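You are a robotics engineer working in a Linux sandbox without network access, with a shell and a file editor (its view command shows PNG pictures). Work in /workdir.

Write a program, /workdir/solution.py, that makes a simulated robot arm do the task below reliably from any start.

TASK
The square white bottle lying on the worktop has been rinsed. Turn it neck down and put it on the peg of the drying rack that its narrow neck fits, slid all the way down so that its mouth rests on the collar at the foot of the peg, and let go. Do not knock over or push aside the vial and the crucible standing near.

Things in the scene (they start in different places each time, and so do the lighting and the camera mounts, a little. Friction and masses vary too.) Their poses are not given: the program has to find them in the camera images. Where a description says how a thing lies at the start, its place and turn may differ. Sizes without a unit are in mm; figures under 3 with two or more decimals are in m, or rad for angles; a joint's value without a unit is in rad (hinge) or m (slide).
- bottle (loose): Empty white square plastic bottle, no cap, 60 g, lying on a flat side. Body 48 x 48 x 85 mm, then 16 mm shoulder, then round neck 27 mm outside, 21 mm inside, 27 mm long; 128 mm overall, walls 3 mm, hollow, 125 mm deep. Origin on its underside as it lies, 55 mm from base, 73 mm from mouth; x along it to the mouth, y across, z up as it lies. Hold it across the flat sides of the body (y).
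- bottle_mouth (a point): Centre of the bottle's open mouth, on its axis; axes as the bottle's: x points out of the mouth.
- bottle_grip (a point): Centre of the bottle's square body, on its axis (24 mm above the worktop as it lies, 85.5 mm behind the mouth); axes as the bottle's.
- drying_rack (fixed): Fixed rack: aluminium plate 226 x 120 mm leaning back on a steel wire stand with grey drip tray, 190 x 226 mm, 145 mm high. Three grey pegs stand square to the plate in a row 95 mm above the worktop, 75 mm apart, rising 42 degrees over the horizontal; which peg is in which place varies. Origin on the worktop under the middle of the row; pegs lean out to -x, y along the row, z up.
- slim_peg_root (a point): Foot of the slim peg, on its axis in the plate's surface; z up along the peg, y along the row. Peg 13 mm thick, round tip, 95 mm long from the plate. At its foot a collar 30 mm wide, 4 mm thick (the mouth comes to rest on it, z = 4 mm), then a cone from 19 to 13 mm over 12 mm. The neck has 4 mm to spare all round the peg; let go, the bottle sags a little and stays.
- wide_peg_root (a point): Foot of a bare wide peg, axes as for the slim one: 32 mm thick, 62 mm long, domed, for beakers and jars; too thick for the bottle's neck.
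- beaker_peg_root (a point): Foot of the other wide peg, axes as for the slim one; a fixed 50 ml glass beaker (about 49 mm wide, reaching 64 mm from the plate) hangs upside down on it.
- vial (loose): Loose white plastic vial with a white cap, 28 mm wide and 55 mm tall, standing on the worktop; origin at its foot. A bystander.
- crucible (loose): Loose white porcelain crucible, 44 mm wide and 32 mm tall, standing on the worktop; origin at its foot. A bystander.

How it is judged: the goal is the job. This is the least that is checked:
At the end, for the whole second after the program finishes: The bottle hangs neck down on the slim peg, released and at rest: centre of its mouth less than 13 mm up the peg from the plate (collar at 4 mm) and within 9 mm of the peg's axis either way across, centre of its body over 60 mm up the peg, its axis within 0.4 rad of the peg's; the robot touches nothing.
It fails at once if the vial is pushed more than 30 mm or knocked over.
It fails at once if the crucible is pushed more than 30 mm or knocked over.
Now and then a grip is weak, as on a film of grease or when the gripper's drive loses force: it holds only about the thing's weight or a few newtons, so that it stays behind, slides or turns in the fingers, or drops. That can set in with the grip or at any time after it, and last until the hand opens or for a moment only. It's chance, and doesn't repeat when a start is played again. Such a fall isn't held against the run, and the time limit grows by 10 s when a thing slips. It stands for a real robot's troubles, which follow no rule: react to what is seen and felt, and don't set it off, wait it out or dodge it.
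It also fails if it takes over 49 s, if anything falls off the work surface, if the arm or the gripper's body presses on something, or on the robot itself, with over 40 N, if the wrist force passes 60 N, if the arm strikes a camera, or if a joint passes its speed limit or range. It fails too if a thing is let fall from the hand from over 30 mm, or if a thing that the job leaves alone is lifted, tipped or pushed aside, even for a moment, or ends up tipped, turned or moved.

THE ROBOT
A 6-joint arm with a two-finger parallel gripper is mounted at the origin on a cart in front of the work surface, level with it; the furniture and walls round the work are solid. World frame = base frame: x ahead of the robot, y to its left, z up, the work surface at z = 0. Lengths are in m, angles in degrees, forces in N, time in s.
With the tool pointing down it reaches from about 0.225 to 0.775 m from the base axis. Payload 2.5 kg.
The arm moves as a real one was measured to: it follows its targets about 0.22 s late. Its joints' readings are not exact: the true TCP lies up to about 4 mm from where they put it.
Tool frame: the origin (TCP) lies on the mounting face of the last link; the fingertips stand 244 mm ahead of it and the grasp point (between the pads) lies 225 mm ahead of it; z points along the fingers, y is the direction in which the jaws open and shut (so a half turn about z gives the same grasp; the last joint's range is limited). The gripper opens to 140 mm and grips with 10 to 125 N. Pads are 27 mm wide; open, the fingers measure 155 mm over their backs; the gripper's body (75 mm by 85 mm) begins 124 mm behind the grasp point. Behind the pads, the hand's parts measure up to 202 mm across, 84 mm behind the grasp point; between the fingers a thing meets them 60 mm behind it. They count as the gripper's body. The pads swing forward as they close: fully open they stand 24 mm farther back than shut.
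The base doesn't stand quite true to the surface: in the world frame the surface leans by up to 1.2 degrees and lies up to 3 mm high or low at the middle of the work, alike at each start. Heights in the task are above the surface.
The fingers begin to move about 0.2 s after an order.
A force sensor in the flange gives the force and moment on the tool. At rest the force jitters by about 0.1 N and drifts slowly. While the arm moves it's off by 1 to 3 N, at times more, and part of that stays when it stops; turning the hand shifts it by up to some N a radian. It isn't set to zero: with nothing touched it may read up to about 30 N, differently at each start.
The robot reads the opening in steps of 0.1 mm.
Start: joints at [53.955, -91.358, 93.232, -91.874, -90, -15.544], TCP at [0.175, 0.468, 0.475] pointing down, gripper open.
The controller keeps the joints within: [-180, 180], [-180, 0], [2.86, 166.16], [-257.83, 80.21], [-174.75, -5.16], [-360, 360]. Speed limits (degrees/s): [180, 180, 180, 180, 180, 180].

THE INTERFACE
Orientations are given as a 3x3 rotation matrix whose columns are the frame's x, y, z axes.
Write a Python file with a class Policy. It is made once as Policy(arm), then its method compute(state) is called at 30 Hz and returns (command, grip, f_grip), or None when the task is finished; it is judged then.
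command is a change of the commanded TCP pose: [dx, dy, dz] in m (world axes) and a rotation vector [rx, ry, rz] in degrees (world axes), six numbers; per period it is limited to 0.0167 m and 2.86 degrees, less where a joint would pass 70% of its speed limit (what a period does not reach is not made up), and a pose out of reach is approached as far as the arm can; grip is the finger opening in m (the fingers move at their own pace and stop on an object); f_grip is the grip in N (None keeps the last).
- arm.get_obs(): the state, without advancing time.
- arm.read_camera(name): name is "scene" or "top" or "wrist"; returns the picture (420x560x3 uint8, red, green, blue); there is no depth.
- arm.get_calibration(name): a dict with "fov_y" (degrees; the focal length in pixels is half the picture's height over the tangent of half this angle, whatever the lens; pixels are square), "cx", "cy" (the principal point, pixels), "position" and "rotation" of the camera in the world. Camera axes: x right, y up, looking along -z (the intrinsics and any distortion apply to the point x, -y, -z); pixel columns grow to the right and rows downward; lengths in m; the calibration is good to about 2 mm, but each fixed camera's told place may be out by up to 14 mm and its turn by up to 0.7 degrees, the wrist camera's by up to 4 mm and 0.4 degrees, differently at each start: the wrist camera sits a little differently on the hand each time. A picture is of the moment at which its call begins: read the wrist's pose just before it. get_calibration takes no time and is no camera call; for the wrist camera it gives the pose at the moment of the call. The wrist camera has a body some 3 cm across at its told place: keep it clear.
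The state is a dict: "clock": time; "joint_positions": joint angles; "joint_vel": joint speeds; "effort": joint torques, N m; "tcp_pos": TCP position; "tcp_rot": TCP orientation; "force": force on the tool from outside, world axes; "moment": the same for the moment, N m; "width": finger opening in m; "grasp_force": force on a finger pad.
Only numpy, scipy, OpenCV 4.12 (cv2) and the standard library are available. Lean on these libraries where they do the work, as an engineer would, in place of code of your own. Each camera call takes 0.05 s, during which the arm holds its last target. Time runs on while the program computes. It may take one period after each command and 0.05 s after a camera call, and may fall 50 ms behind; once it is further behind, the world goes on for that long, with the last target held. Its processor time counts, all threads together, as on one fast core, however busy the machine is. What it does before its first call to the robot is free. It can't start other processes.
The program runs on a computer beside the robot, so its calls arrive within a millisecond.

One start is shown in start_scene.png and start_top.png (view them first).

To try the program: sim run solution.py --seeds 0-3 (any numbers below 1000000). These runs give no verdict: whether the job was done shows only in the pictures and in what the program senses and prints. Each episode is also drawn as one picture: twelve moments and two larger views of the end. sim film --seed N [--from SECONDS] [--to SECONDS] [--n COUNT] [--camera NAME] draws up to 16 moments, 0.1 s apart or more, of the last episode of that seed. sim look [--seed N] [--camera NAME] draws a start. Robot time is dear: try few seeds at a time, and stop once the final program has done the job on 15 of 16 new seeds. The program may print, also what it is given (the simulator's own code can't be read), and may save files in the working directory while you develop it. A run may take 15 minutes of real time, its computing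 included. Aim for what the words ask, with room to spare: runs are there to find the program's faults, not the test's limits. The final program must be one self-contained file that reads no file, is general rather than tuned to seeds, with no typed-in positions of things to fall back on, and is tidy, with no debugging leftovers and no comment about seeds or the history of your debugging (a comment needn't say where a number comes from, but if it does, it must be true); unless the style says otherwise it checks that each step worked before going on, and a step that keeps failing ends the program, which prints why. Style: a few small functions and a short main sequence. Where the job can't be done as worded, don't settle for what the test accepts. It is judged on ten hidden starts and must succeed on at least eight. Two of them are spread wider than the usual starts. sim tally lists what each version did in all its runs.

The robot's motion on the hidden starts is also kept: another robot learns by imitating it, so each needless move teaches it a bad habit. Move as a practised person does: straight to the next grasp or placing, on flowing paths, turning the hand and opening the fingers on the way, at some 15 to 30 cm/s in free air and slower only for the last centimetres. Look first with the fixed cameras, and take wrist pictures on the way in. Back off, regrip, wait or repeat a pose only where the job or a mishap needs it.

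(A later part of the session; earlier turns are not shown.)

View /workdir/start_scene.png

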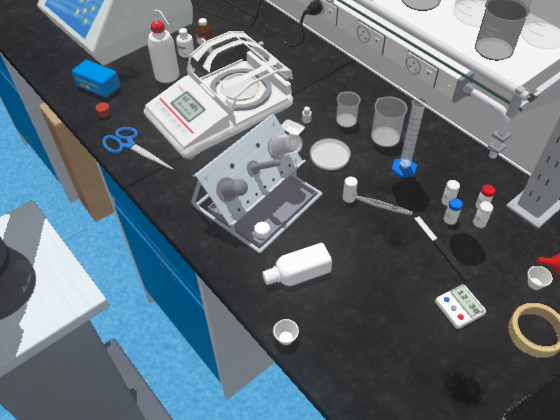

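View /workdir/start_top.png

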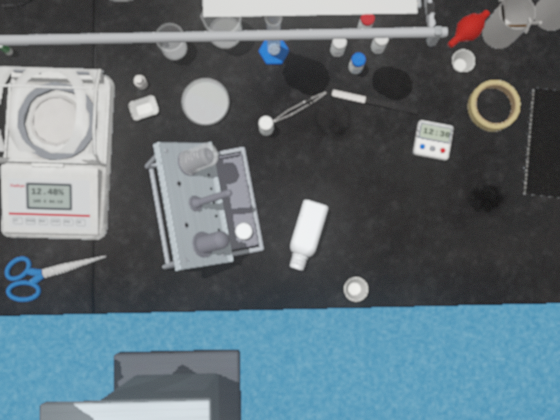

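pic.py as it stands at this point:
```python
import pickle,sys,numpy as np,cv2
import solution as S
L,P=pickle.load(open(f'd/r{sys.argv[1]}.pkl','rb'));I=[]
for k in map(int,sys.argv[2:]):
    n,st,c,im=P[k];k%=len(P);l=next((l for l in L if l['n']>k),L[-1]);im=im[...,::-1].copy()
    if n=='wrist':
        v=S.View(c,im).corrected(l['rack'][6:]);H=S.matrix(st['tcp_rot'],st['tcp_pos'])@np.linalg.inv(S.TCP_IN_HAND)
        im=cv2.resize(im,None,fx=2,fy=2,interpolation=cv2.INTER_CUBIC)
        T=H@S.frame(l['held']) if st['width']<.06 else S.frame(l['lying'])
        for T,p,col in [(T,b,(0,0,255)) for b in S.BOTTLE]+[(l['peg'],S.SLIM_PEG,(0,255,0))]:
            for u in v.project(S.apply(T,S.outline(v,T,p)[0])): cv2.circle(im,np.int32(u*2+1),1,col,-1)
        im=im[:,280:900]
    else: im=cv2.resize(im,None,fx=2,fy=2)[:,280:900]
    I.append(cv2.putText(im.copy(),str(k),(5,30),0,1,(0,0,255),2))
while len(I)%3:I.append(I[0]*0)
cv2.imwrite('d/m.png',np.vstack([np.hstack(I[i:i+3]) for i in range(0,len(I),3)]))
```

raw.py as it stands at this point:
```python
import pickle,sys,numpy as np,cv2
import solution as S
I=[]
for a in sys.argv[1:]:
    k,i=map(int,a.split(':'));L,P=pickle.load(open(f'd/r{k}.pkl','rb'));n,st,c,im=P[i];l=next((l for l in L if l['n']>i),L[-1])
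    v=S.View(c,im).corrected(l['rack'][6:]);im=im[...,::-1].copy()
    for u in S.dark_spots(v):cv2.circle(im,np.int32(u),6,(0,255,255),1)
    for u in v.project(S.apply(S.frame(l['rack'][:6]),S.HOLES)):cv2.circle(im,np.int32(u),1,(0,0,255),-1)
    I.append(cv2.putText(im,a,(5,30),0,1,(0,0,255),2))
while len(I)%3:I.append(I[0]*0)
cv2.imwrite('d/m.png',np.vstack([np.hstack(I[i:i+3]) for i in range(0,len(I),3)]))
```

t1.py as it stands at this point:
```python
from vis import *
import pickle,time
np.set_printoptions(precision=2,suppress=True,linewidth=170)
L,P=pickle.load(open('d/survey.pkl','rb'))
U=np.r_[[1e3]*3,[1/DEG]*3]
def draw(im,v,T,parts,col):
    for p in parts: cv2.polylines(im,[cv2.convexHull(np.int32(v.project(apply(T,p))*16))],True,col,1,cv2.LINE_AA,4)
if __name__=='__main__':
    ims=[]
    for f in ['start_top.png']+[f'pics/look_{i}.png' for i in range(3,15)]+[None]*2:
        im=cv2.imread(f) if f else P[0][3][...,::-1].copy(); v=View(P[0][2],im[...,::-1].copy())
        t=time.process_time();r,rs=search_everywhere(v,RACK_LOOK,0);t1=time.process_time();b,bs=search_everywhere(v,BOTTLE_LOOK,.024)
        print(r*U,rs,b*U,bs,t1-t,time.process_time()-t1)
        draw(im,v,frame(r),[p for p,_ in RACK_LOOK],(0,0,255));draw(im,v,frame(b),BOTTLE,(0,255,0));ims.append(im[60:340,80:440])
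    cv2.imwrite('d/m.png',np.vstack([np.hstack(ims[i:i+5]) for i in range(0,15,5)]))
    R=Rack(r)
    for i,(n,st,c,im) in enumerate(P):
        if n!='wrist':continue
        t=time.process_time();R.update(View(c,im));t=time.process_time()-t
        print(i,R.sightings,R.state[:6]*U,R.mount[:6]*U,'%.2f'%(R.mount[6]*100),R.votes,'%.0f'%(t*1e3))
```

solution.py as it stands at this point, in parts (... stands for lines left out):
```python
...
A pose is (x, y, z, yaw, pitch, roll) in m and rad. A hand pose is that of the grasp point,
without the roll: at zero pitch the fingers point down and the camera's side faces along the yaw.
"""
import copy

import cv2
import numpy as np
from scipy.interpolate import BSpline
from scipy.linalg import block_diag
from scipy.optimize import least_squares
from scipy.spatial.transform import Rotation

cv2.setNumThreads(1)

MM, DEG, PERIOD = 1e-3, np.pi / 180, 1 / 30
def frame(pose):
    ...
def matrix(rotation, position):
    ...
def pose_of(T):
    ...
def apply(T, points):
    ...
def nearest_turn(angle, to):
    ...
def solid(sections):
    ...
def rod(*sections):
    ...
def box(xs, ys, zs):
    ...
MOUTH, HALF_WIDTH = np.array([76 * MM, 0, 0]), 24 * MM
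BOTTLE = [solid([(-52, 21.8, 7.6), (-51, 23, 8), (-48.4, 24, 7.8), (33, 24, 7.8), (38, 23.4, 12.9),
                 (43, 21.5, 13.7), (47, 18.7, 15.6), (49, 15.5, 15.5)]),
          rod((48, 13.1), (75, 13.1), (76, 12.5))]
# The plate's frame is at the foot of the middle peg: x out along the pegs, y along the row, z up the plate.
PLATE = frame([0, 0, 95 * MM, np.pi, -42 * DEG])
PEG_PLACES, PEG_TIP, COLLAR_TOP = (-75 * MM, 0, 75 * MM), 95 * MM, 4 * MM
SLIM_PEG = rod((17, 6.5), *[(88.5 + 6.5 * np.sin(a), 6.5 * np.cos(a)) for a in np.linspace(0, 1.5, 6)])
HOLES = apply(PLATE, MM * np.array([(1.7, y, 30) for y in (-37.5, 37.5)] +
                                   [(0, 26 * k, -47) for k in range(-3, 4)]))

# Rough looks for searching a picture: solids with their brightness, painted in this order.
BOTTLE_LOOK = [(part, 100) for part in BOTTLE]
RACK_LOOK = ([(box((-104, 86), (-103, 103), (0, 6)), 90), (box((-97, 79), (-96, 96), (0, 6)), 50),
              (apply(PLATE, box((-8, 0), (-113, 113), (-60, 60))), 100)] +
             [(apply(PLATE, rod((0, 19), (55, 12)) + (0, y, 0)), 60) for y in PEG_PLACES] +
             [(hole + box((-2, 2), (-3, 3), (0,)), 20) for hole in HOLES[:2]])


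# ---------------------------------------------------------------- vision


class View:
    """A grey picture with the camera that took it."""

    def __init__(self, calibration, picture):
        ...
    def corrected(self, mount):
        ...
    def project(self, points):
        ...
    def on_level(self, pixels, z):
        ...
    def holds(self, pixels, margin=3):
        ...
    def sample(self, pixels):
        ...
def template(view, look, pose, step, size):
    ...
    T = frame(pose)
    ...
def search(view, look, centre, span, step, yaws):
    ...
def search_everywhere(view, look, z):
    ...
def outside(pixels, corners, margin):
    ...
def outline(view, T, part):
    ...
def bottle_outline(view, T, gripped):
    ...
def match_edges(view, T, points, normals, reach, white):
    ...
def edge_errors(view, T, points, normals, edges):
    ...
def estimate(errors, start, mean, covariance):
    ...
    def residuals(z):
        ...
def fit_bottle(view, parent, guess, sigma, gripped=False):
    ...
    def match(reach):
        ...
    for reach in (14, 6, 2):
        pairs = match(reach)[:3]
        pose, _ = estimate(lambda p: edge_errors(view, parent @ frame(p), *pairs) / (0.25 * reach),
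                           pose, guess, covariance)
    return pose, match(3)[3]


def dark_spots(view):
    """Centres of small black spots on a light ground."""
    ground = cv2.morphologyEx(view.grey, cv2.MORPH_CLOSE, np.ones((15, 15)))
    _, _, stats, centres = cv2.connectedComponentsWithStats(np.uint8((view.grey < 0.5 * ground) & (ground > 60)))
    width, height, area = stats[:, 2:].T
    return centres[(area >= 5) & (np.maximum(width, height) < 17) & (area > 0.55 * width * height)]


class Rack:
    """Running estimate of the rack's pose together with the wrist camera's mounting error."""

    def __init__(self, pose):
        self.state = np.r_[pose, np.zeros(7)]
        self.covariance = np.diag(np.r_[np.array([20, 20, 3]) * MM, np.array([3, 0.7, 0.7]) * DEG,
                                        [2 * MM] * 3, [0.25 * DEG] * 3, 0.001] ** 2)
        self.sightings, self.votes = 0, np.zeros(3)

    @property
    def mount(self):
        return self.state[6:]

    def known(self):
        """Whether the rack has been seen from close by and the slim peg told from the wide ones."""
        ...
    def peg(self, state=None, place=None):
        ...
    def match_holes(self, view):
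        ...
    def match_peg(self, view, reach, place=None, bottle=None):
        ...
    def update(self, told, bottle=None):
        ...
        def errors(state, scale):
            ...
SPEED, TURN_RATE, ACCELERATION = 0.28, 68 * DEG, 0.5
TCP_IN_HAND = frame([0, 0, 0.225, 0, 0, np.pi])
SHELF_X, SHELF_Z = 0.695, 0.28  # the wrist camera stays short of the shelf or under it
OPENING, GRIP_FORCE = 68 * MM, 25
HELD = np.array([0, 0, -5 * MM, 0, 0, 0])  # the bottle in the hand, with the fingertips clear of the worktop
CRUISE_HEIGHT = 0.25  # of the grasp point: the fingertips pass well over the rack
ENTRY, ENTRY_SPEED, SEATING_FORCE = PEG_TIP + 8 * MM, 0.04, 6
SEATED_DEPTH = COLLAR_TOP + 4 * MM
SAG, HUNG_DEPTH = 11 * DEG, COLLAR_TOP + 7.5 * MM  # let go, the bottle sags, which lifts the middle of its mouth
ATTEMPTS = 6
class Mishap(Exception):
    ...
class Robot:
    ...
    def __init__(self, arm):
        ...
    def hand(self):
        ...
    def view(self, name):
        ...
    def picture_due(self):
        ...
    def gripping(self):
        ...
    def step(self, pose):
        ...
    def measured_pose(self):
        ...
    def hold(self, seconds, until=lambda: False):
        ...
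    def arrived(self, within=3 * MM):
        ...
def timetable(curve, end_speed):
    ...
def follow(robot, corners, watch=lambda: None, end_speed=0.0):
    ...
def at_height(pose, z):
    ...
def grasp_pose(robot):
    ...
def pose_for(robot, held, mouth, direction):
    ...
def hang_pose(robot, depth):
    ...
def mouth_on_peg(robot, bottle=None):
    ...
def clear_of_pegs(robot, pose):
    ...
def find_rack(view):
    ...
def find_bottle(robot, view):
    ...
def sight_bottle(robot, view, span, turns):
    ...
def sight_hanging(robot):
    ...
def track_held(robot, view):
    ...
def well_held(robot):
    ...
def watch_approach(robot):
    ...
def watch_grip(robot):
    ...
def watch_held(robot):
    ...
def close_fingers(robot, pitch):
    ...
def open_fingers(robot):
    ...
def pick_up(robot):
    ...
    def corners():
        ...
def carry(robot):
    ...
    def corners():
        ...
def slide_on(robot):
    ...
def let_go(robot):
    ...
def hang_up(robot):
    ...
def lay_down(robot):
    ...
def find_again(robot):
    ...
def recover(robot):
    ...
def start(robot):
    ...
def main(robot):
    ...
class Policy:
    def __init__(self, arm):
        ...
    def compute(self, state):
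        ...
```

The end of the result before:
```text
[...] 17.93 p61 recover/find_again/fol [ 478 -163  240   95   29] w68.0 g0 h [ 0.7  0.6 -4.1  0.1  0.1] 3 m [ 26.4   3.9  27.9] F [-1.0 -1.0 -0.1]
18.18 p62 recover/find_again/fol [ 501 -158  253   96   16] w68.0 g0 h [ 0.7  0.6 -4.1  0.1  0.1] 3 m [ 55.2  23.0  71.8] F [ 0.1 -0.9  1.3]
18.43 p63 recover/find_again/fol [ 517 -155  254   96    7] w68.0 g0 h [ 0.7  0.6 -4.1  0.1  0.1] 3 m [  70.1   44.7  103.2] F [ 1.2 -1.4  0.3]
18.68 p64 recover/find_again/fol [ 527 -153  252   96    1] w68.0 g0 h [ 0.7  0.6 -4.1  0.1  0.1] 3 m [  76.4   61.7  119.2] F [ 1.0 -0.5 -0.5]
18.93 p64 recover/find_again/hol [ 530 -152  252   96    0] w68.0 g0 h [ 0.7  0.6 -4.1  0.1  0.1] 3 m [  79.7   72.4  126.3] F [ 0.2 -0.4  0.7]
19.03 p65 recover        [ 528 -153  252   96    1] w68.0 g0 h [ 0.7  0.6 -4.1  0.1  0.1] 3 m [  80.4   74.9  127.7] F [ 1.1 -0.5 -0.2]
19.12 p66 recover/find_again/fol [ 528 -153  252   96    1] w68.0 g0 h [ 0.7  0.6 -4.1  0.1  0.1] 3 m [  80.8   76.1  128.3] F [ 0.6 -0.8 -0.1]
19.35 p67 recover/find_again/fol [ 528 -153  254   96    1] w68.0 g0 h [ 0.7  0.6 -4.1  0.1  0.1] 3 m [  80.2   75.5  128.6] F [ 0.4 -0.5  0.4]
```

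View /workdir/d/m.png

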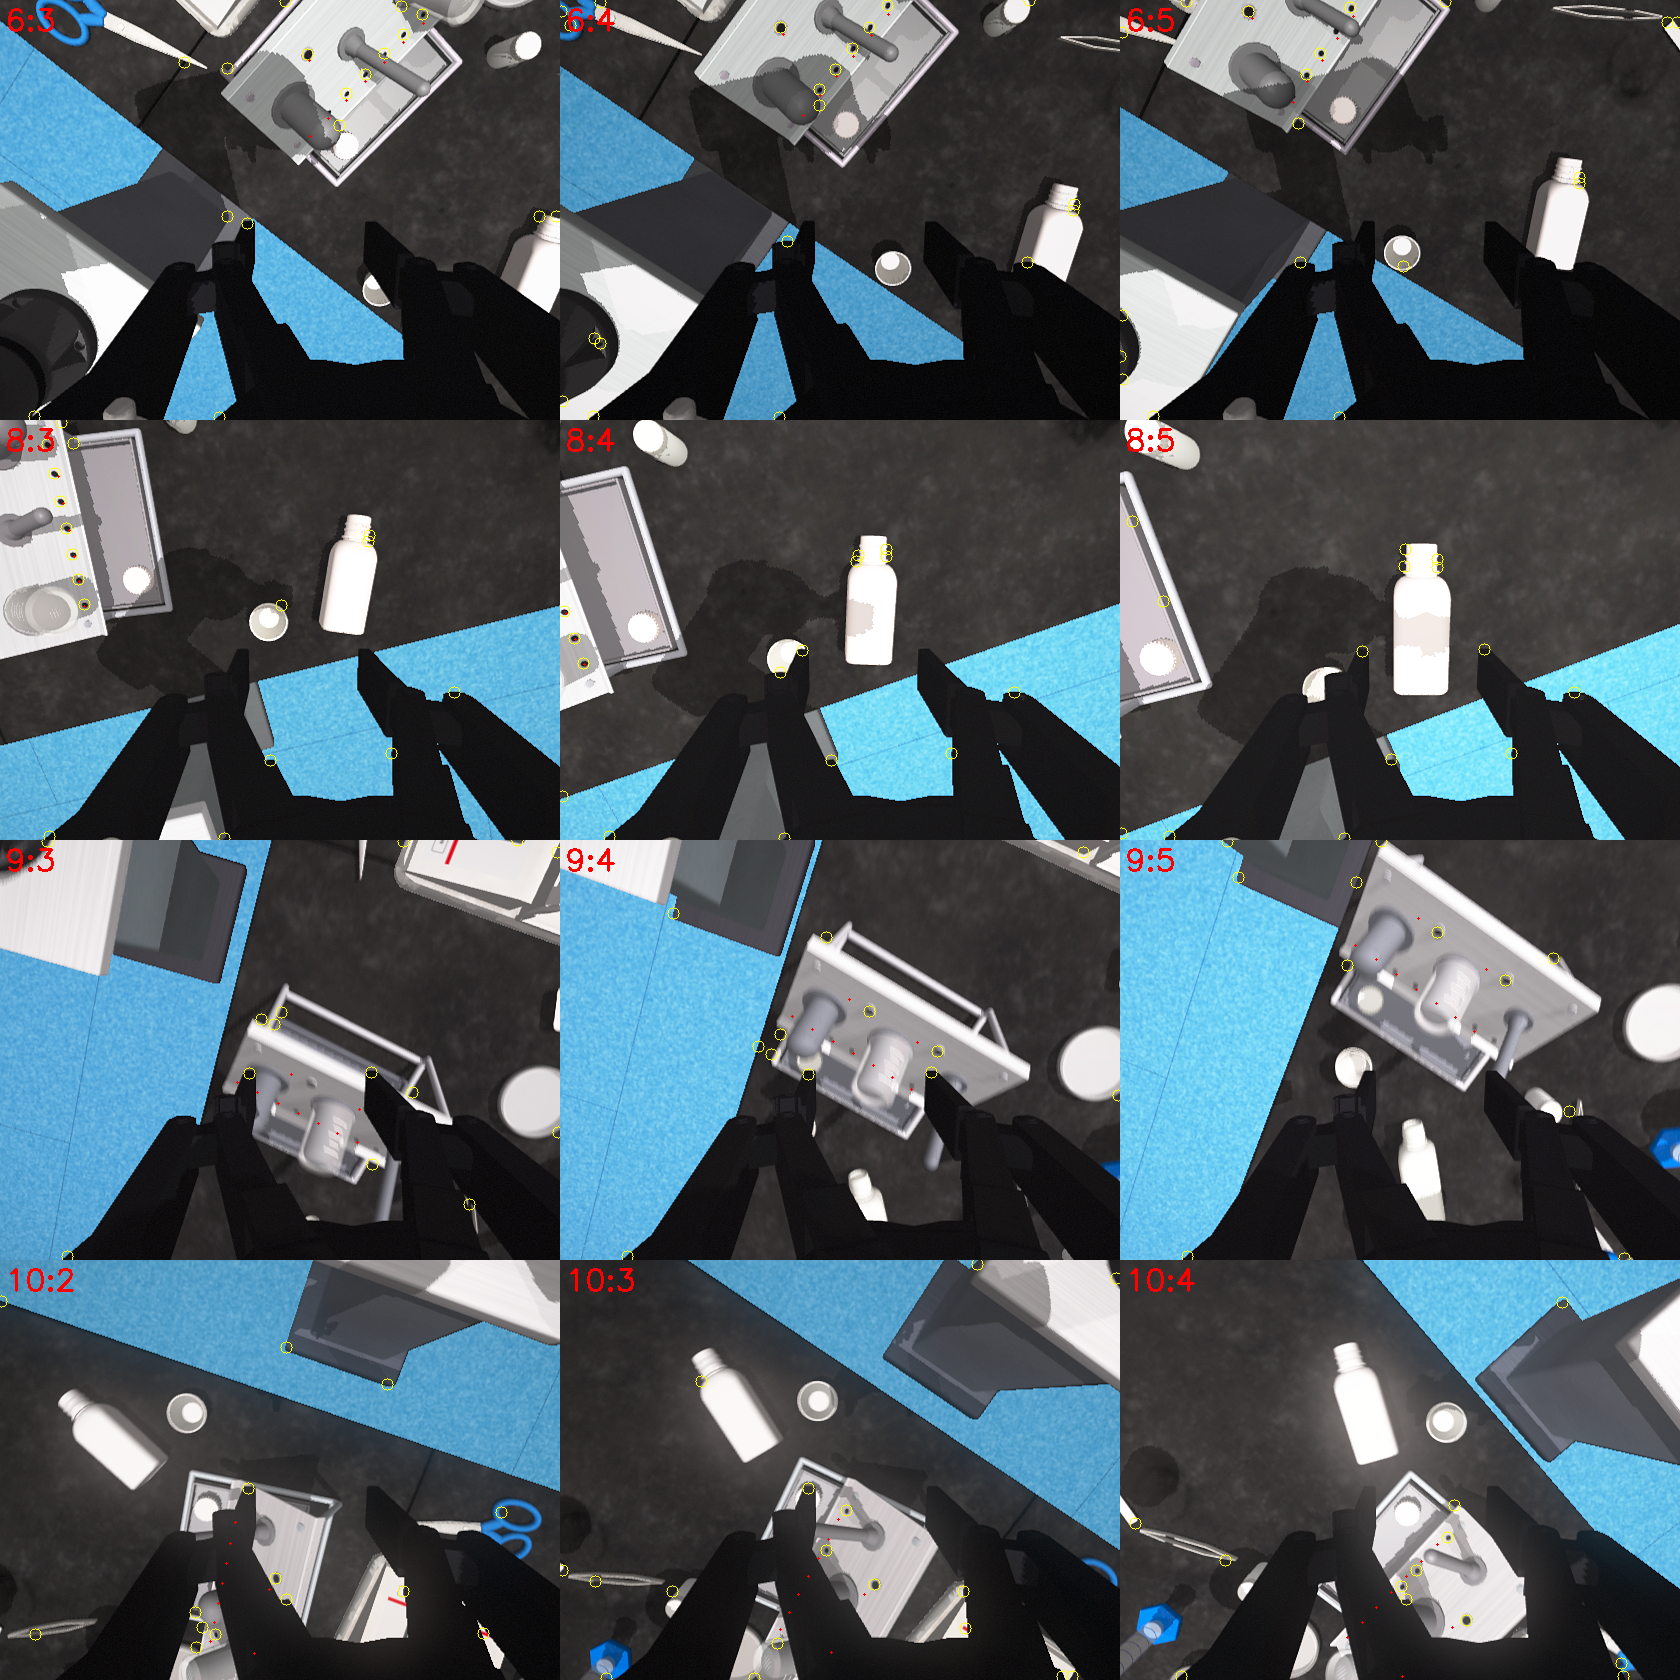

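```bash
cd /workdir; python3 pic.py 10 53 55 57
```

View /workdir/d/m.png

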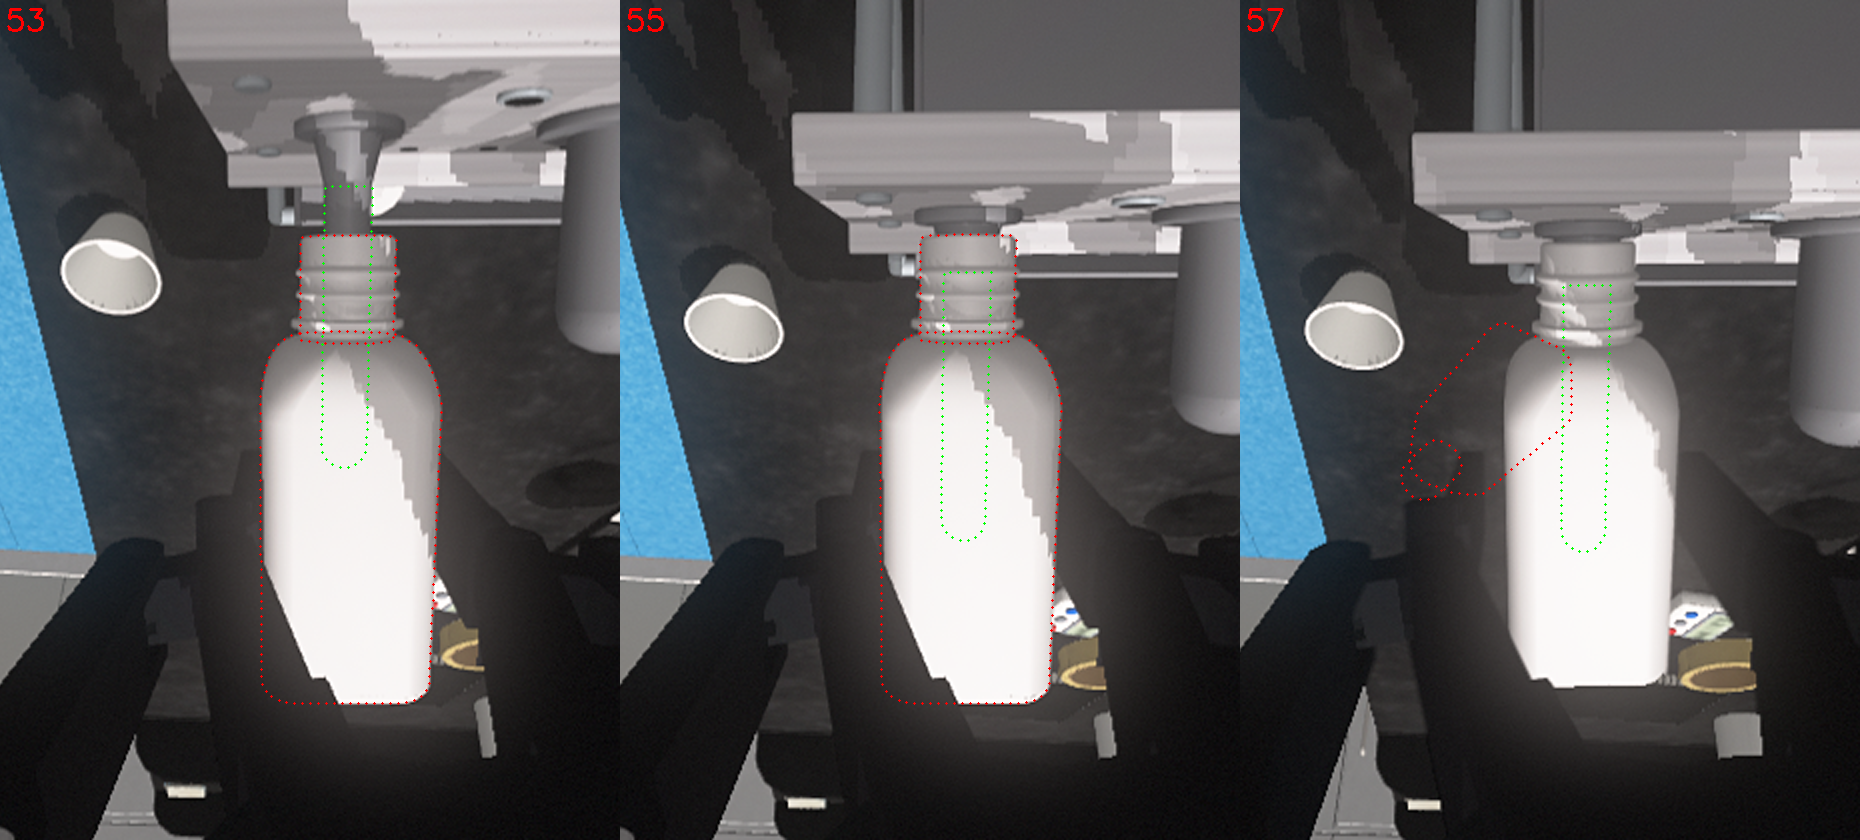

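```bash
cd /workdir; cp solution.py v1.py; python3 - <<'E'
s=open('solution.py').read()
def rep(a,b):
    global s
    assert s.count(a)==1,(a,s.count(a)); s=s.replace(a,b)
def cut(a,b,new):
    global s
    i=s.index(a);j=s.index(b,i);s=s[:i]+new+s[j:]
cut("# Rough looks for","# ---------------------------------------------------------------- vision",'''# A look is what a picture is searched for: solids with their brightness, painted in this order.
BOTTLE_LOOK = [(part, 100) for part in BOTTLE]


def rack_look(slim_place=None):
    """The rack's look, with the slim peg at this place along the row."""
    look = [(box((-104, 86), (-103, 103), (0, 6)), 90), (box((-97, 79), (-96, 96), (0, 6)), 50),
            (apply(PLATE, box((-8, 0), (-113, 113), (-60, 60))), 100)]
    for y in PEG_PLACES:
        parts = ([rod((0, 15), (4, 15)), rod((4, 7), (93, 6))] if y == slim_place else
                 [rod((0, 22), (48, 16), (60, 8))])
        look += [(apply(PLATE, part + (0, y, 0)), 60) for part in parts]
    return look + [(hole + box((-2, 2), (-3, 3), (0,)), 20) for hole in HOLES[:2]]


''')
cut("def dark_spots","class Rack",'''def dark_spots(view):
    """Centres of small dark spots with a lighter ground all round them."""
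    grey = cv2.GaussianBlur(view.grey, (0, 0), 1.2)
    ring = cv2.circle(np.zeros((17, 17), np.uint8), (8, 8), 8, 1)
    ground = cv2.erode(grey, ring)
    depth = np.maximum(0.9 * ground - grey, 0)
    labels, count = ndimage.label(depth > 0)
    spots = []
    for k, window in enumerate(ndimage.find_objects(labels), 1):
        weight = depth[window] * (labels[window] == k)
        if weight.max() > 4 + 0.1 * ground[window].max():
            moments = cv2.moments(weight)
            spots.append((window[1].start + moments["m10"] / moments["m00"],
                          window[0].start + moments["m01"] / moments["m00"]))
    return np.reshape(spots, (-1, 2))


''')
rep("from scipy.interpolate","from scipy import ndimage\nfrom scipy.interpolate")
open('solution.py','w').write(s)
E
cat > t6.py <<'E'
import pickle,time,v1
from solution import *
np.set_printoptions(precision=3,suppress=True,linewidth=200,sign=' ',floatmode='fixed')
def sc(v,p,span,st): return np.array([search(v,rack_look(y),p[:3],span,st,[p[3]])[1] for y in PEG_PLACES])
for k in range(11):
    L,P=pickle.load(open(f'd/r{k}.pkl','rb'));v=View(*P[0][2:]);p,s=search_everywhere(v,rack_look(),0);t=time.process_time();a=sc(v,p,.008,.003)
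    print(k,round(s,2),L[-1]['votes'].argmax(),a.argmax(),a-a.max(),round(time.process_time()-t,3))
    R=Rack(L[-1]['rack'][:6]);R.state=L[-1]['rack'];o=np.zeros((2,2));E=[[],[]]
    for n,st,c,im in P[1:]:
        if n!='wrist':continue
        v=View(c,im).corrected(R.mount);uv=v.project(apply(frame(R.state[:6]),HOLES))
        for j,f in enumerate((v1.dark_spots,dark_spots)):
            t=time.process_time();sp=f(v);t=time.process_time()-t
            if len(sp):
                D=np.linalg.norm(sp[:,None]-uv,axis=2);d=D.min(1);o[j]+=(d<4).sum(),(d>=4).sum()
                e=(sp-uv[D.argmin(1)])[d<4]
                if len(e)>3:E[j]+=list(np.linalg.norm(e-np.median(e,0),axis=1))
    print('     ',o.ravel().astype(int),[np.percentile(e,[50,90]) for e in E],round(t,4))
L,P=pickle.load(open('d/survey.pkl','rb'))
for i,tr in zip(range(3,15),[1,1,0,1,1,1,1,0,1,2,0,0]):
    v=View(P[0][2],cv2.imread(f'pics/look_{i}.png')[...,::-1].copy());p,s=search_everywhere(v,rack_look(),0);a=sc(v,p,.008,.003);print(tr,a.argmax(),a-a.max())
E
python3 t6.py
```

```text
0 0.73 0 0 [ 0.000 -0.005 -0.023] 0.061
Traceback (most recent call last):
  File "/workdir/t6.py", line 13, in <module>
    t=time.process_time();sp=f(v);t=time.process_time()-t
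                             ~^^^
  File "/workdir/solution.py", line 267, in dark_spots
    spots.append((window[1].start + moments["m10"] / moments["m00"],
                                    ~~~~~~~~~~~~~~~^~~~~~~~~~~~~~~~
ZeroDivisionError: float division by zero
```

```bash
cd /workdir; python3 - <<'E'
s=open('solution.py').read()
i=s.index('            moments = cv2');j=s.index("    return np.reshape(spots")
s=s[:i]+"            spots.append(np.add(ndimage.center_of_mass(weight), (window[0].start, window[1].start))[::-1])\n"+s[j:]
s=s.replace("labels, count = nd","labels, _ = nd")
open('solution.py','w').write(s)
E
python3 t6.py
```

```text
0 0.73 0 0 [ 0.000 -0.005 -0.023] 0.07
      [  79  473   62   47] [array([ 0.240,  1.058]), array([ 0.376,  1.062])] 0.0044
1 0.71 1 1 [-0.021  0.000 -0.008] 0.059
      [  97  614   87   80] [array([ 0.273,  0.821]), array([ 0.365,  1.081])] 0.0042
2 0.8 0 0 [ 0.000 -0.012 -0.027] 0.079
      [  61  372   44   62] [array([ 0.338,  2.322]), array([ 0.363,  1.322])] 0.0037
3 0.69 1 0 [ 0.000 -0.006 -0.023] 0.055
      [  68  568   68   69] [array([ 0.304,  0.861]), array([ 0.360,  0.746])] 0.0043
4 0.71 1 1 [-0.006  0.000 -0.024] 0.057
      [ 100  628   92   74] [array([ 0.172,  0.451]), array([ 0.219,  0.937])] 0.0042
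5 0.76 1 1 [-0.010  0.000 -0.026] 0.057
      [  94  685   92   98] [array([ 0.164,  0.451]), array([ 0.178,  1.024])] 0.0038
6 0.78 1 1 [-0.026  0.000 -0.016] 0.056
      [ 108  752  112  144] [array([ 0.138,  0.498]), array([ 0.123,  0.842])] 0.0042
7 0.72 1 1 [-0.013  0.000 -0.027] 0.059
      [  68  574   58   62] [array([ 0.236,  0.830]), array([ 0.300,  0.573])] 0.0044
8 0.74 1 1 [-0.013  0.000 -0.027] 0.056
      [ 131  808  123   93] [array([ 0.144,  0.373]), array([ 0.139,  0.677])] 0.0035
9 0.69 2 1 [-0.023  0.000 -0.006] 0.058
      [  44  653   55   97] [array([ 0.363,  0.640]), array([ 0.377,  0.711])] 0.005
10 0.7 0 0 [ 0.000 -0.022 -0.005] 0.056
      [ 232  767  186   91] [array([ 0.199,  0.539]), array([ 0.251,  0.839])] 0.0042
1 0 [ 0.000 -0.005 -0.022]
1 1 [-0.019  0.000 -0.006]
0 0 [ 0.000 -0.013 -0.030]
1 1 [-0.024  0.000 -0.015]
1 1 [-0.007  0.000 -0.024]
1 1 [-0.012  0.000 -0.027]
1 1 [-0.014  0.000 -0.024]
0 0 [ 0.000 -0.020 -0.007]
1 1 [-0.013  0.000 -0.025]
2 1 [-0.025  0.000 -0.006]
0 0 [ 0.000 -0.014 -0.031]
0 0 [ 0.000 -0.021 -0.011]
```

```bash
cd /workdir; python3 - <<'E'
s=open('solution.py').read()
i=s.index('    grey = cv2.GaussianBlur(view.grey');j=s.index("    labels, _ = nd")
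s=s[:i]+'''    grey = cv2.GaussianBlur(view.grey, (0, 0), 1)
    rings = [cv2.circle(np.zeros((2 * r + 1,) * 2, np.uint8), (r, r), r, 1) for r in (5, 8)]
    ground = np.maximum(*(cv2.erode(grey, ring) for ring in rings))
    depth = np.maximum(0.85 * ground - grey, 0)
'''+s[j:]
open('solution.py','w').write(s)
E
python3 t6.py | grep array
cat > t7.py <<'E'
import pickle,time
from solution import *
np.set_printoptions(precision=3,suppress=True,linewidth=200,sign=' ',floatmode='fixed')
L,P=pickle.load(open('d/survey.pkl','rb'));ims=[]
a=np.radians(np.arange(-100,101,10))
def ringscore(v,T):
    out=[]
    for y in PEG_PLACES:
        g=lambda r,h:v.sample(v.project(apply(T@PLATE,np.column_stack([0*a+h,y+r*np.sin(a),r*np.cos(a)])))[None])[0]
        out.append(np.mean(g(.020,.003)/g(.029,0)))
    return np.array(out)
for i,tr in zip(range(3,15),[1,1,0,1,1,1,1,0,1,2,0,0]):
    v=View(P[0][2],cv2.imread(f'pics/look_{i}.png')[...,::-1].copy());p,s=search_everywhere(v,rack_look(),0)
    im=cv2.imread(f'pics/look_{i+12}.png');w=View(P[1][2],im[...,::-1].copy())
    q,s=search(w,rack_look(),p[:3],.07,.005,p[3]+np.array([-3,0,3])*DEG)
    r=[search(w,rack_look(y),q[:3],.008,.003,[q[3]]) for y in PEG_PLACES];b=np.array([x[1] for x in r]);q=r[b.argmax()][0]
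    print(tr,'%.2f'%s,b.argmax(),b-b.max(),ringscore(w,frame(q)),ringscore(v,frame(p)))
    c=np.int32(w.project(apply(frame(q),np.array([0,0,.08]))))
    big=cv2.resize(im,None,fx=3,fy=3,interpolation=cv2.INTER_CUBIC)
    for pt,_ in rack_look(PEG_PLACES[b.argmax()]):cv2.polylines(big,[cv2.convexHull(np.int32(w.project(apply(frame(q),pt))*3+1))],True,(0,0,255))
    ims.append(big[c[1]*3-180:c[1]*3+220,c[0]*3-220:c[0]*3+220])
cv2.imwrite('d/m.png',np.vstack([np.hstack(ims[i:i+4]) for i in range(0,12,4)]))
E
python3 t7.py
```

View /workdir/d/m.png

```text
      [  79  473   64   46] [array([ 0.240,  1.058]), array([ 0.306,  0.856])] 0.0047
      [  97  614   91   73] [array([ 0.273,  0.821]), array([ 0.351,  0.883])] 0.0059
      [  61  372   44   53] [array([ 0.338,  2.322]), array([ 0.330,  1.433])] 0.0041
      [  68  568   67   71] [array([ 0.304,  0.861]), array([ 0.261,  0.743])] 0.006
      [ 100  628   94   68] [array([ 0.172,  0.451]), array([ 0.149,  0.713])] 0.0046
      [  94  685   91   93] [array([ 0.164,  0.451]), array([ 0.164,  0.724])] 0.0046
      [ 108  752  114  129] [array([ 0.138,  0.498]), array([ 0.132,  0.720])] 0.0043
      [  68  574   58   55] [array([ 0.236,  0.830]), array([ 0.269,  0.493])] 0.006
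      [ 131  808  121   87] [array([ 0.144,  0.373]), array([ 0.126,  0.553])] 0.0043
      [  44  653   57   94] [array([ 0.363,  0.640]), array([ 0.327,  0.687])] 0.0061
      [ 232  767  216   93] [array([ 0.199,  0.539]), array([ 0.242,  0.586])] 0.0063
1 0.73 1 [-0.008  0.000 -0.031] [ 0.928  0.975  0.735] [ 1.051  0.999  0.777]
1 0.66 1 [-0.021  0.000 -0.008] [ 0.704  0.987  0.891] [ 0.725  0.988  0.866]
0 0.80 0 [ 0.000 -0.016 -0.030] [ 0.997  0.751  0.655] [ 1.001  0.762  0.611]
1 0.67 1 [-0.027  0.000 -0.021] [ 0.713  0.984  0.760] [ 0.685  0.949  0.770]
1 0.70 1 [-0.018  0.000 -0.033] [ 0.812  0.980  0.700] [ 0.837  0.983  0.708]
1 0.65 1 [-0.014  0.000 -0.031] [ 0.842  0.983  0.674] [ 0.778  1.000  0.632]
1 0.68 1 [-0.019  0.000 -0.031] [ 0.805  0.966  0.802] [ 0.761  1.000  0.680]
0 0.72 0 [ 0.000 -0.035 -0.022] [ 0.902  0.655  0.753] [ 0.938  0.697  0.847]
1 0.72 1 [-0.021  0.000 -0.034] [ 0.804  0.980  0.710] [ 0.807  0.997  0.693]
2 0.70 2 [-0.026 -0.009  0.000] [ 0.640  0.912  0.982] [ 0.608  1.045  0.982]
0 0.77 0 [ 0.000 -0.020 -0.038] [ 0.968  0.751  0.604] [ 0.961  0.726  0.567]
0 0.77 0 [ 0.000 -0.033 -0.018] [ 0.962  0.645  0.759] [ 0.899  0.661  0.792]
```

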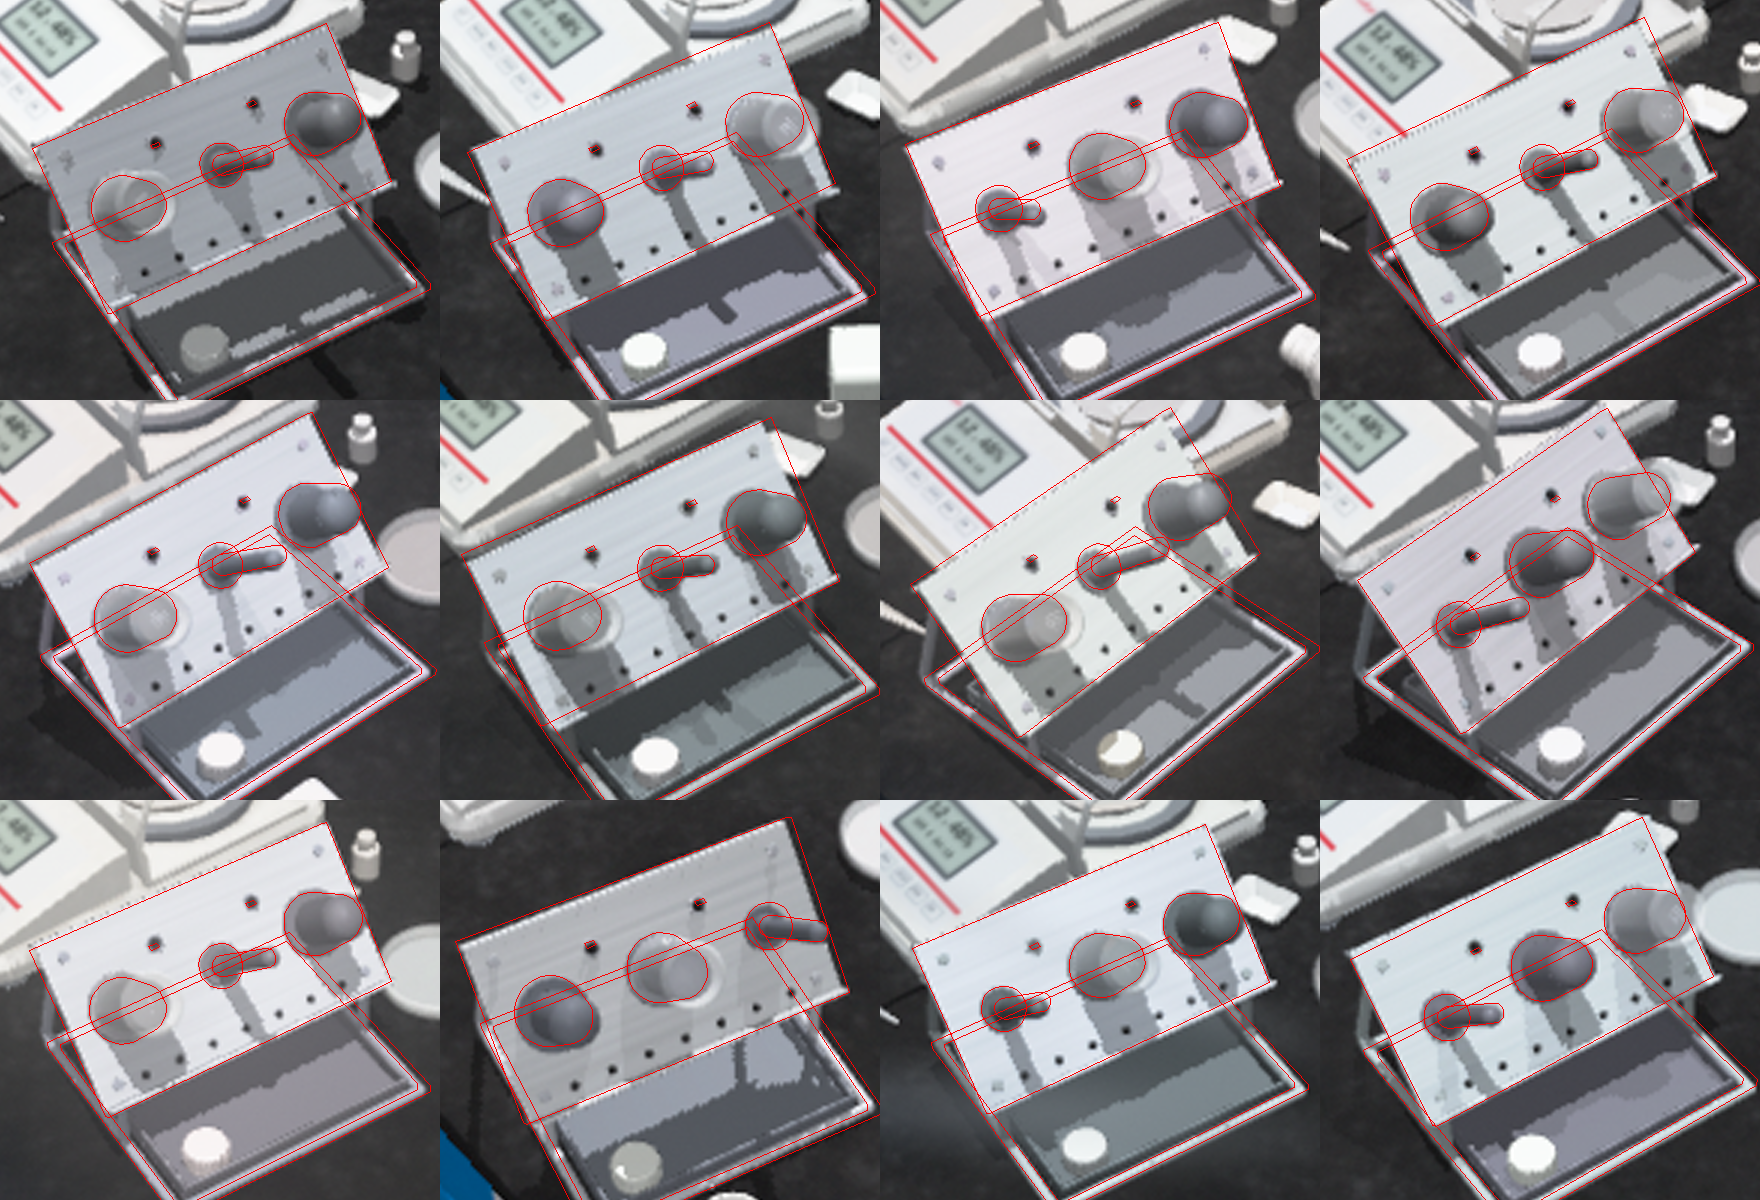

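```bash
cd /workdir; sed -i 's|np.mean(g(.020,.003)/g(.029,0))|np.mean(np.log(g(.020,.003)/g(.010,.004)))|' t7.py; python3 t7.py; cat >> t7.py <<'E'
for k in range(11):
    L,P=pickle.load(open(f'd/r{k}.pkl','rb'));v=View(*P[0][2:]);p,s=search_everywhere(v,rack_look(),0);print(L[-1]['votes'].argmax(),ringscore(v,frame(p)),(L[-1]['rack'][:4]-p[:4])*[1e3,1e3,1e3,57.3],([l for l in L if 'close' in l['ph']][0]['lying']-L[0]['lying'])[:2]*1e3)
E
python3 t7.py | tail -11
```

```text
1 0.73 1 [-0.008  0.000 -0.031] [ 0.078  0.384  0.007] [-0.126  0.353 -0.144]
1 0.66 1 [-0.021  0.000 -0.008] [ 0.075  0.385  0.145] [ 0.030  0.324 -0.047]
0 0.80 0 [ 0.000 -0.016 -0.030] [ 0.589  0.100  0.189] [ 0.514 -0.060  0.003]
1 0.67 1 [-0.027  0.000 -0.021] [ 0.289  0.522  0.153] [ 0.098  0.411 -0.039]
1 0.70 1 [-0.018  0.000 -0.033] [ 0.132  0.487  0.252] [-0.061  0.343  0.022]
1 0.65 1 [-0.014  0.000 -0.031] [ 0.200  0.512  0.208] [-0.052  0.476  0.053]
1 0.68 1 [-0.019  0.000 -0.031] [ 0.142  0.358  0.208] [-0.070  0.433  0.023]
0 0.72 0 [ 0.000 -0.035 -0.022] [ 0.475  0.360  0.222] [ 0.332  0.028 -0.042]
1 0.72 1 [-0.021  0.000 -0.034] [ 0.079  0.454  0.213] [-0.033  0.394  0.117]
2 0.70 2 [-0.026 -0.009  0.000] [ 0.057  0.139  0.504] [-0.364 -0.129  0.310]
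0 0.77 0 [ 0.000 -0.020 -0.038] [ 0.774  0.080  0.313] [ 0.534 -0.046  0.089]
0 0.77 0 [ 0.000 -0.033 -0.018] [ 0.645  0.221  0.148] [ 0.331  0.034 -0.041]
0 [ 0.392 -0.013  0.137] [ 12.257 -11.939   1.214   1.577] [ 12.839 -14.016]
1 [ 0.009  0.284 -0.066] [ 1.028 15.949  1.559 -0.435] [-1.580 13.817]
0 [ 0.460 -0.062  0.024] [10.684 -2.594  0.298 -0.251] [12.158 -4.052]
1 [-0.117  0.252 -0.322] [-12.518  -4.792   1.889  -0.233] [-11.407  -1.859]
1 [-0.058  0.345  0.004] [ 2.917  8.615  3.449  0.351] [ 1.834  8.935]
1 [-0.077  0.422  0.036] [ 0.641  6.986  2.281 -0.504] [-2.506  4.649]
1 [ 0.100  0.442 -0.048] [ 1.939  4.596  1.535  1.122] [ 5.470  2.572]
1 [-0.073  0.335 -0.004] [  1.633  11.106   2.086   0.744] [  0.243  10.078]
1 [-0.044  0.394  0.092] [ 3.225 -3.958  2.043  1.176] [ 2.620 -2.723]
2 [-0.134 -0.152  0.365] [19.076 -2.088 -1.356  1.359] [22.441 -0.777]
0 [ 0.320  0.032 -0.042] [-13.856   1.087   2.555   0.565] [-12.558  -4.136]
```

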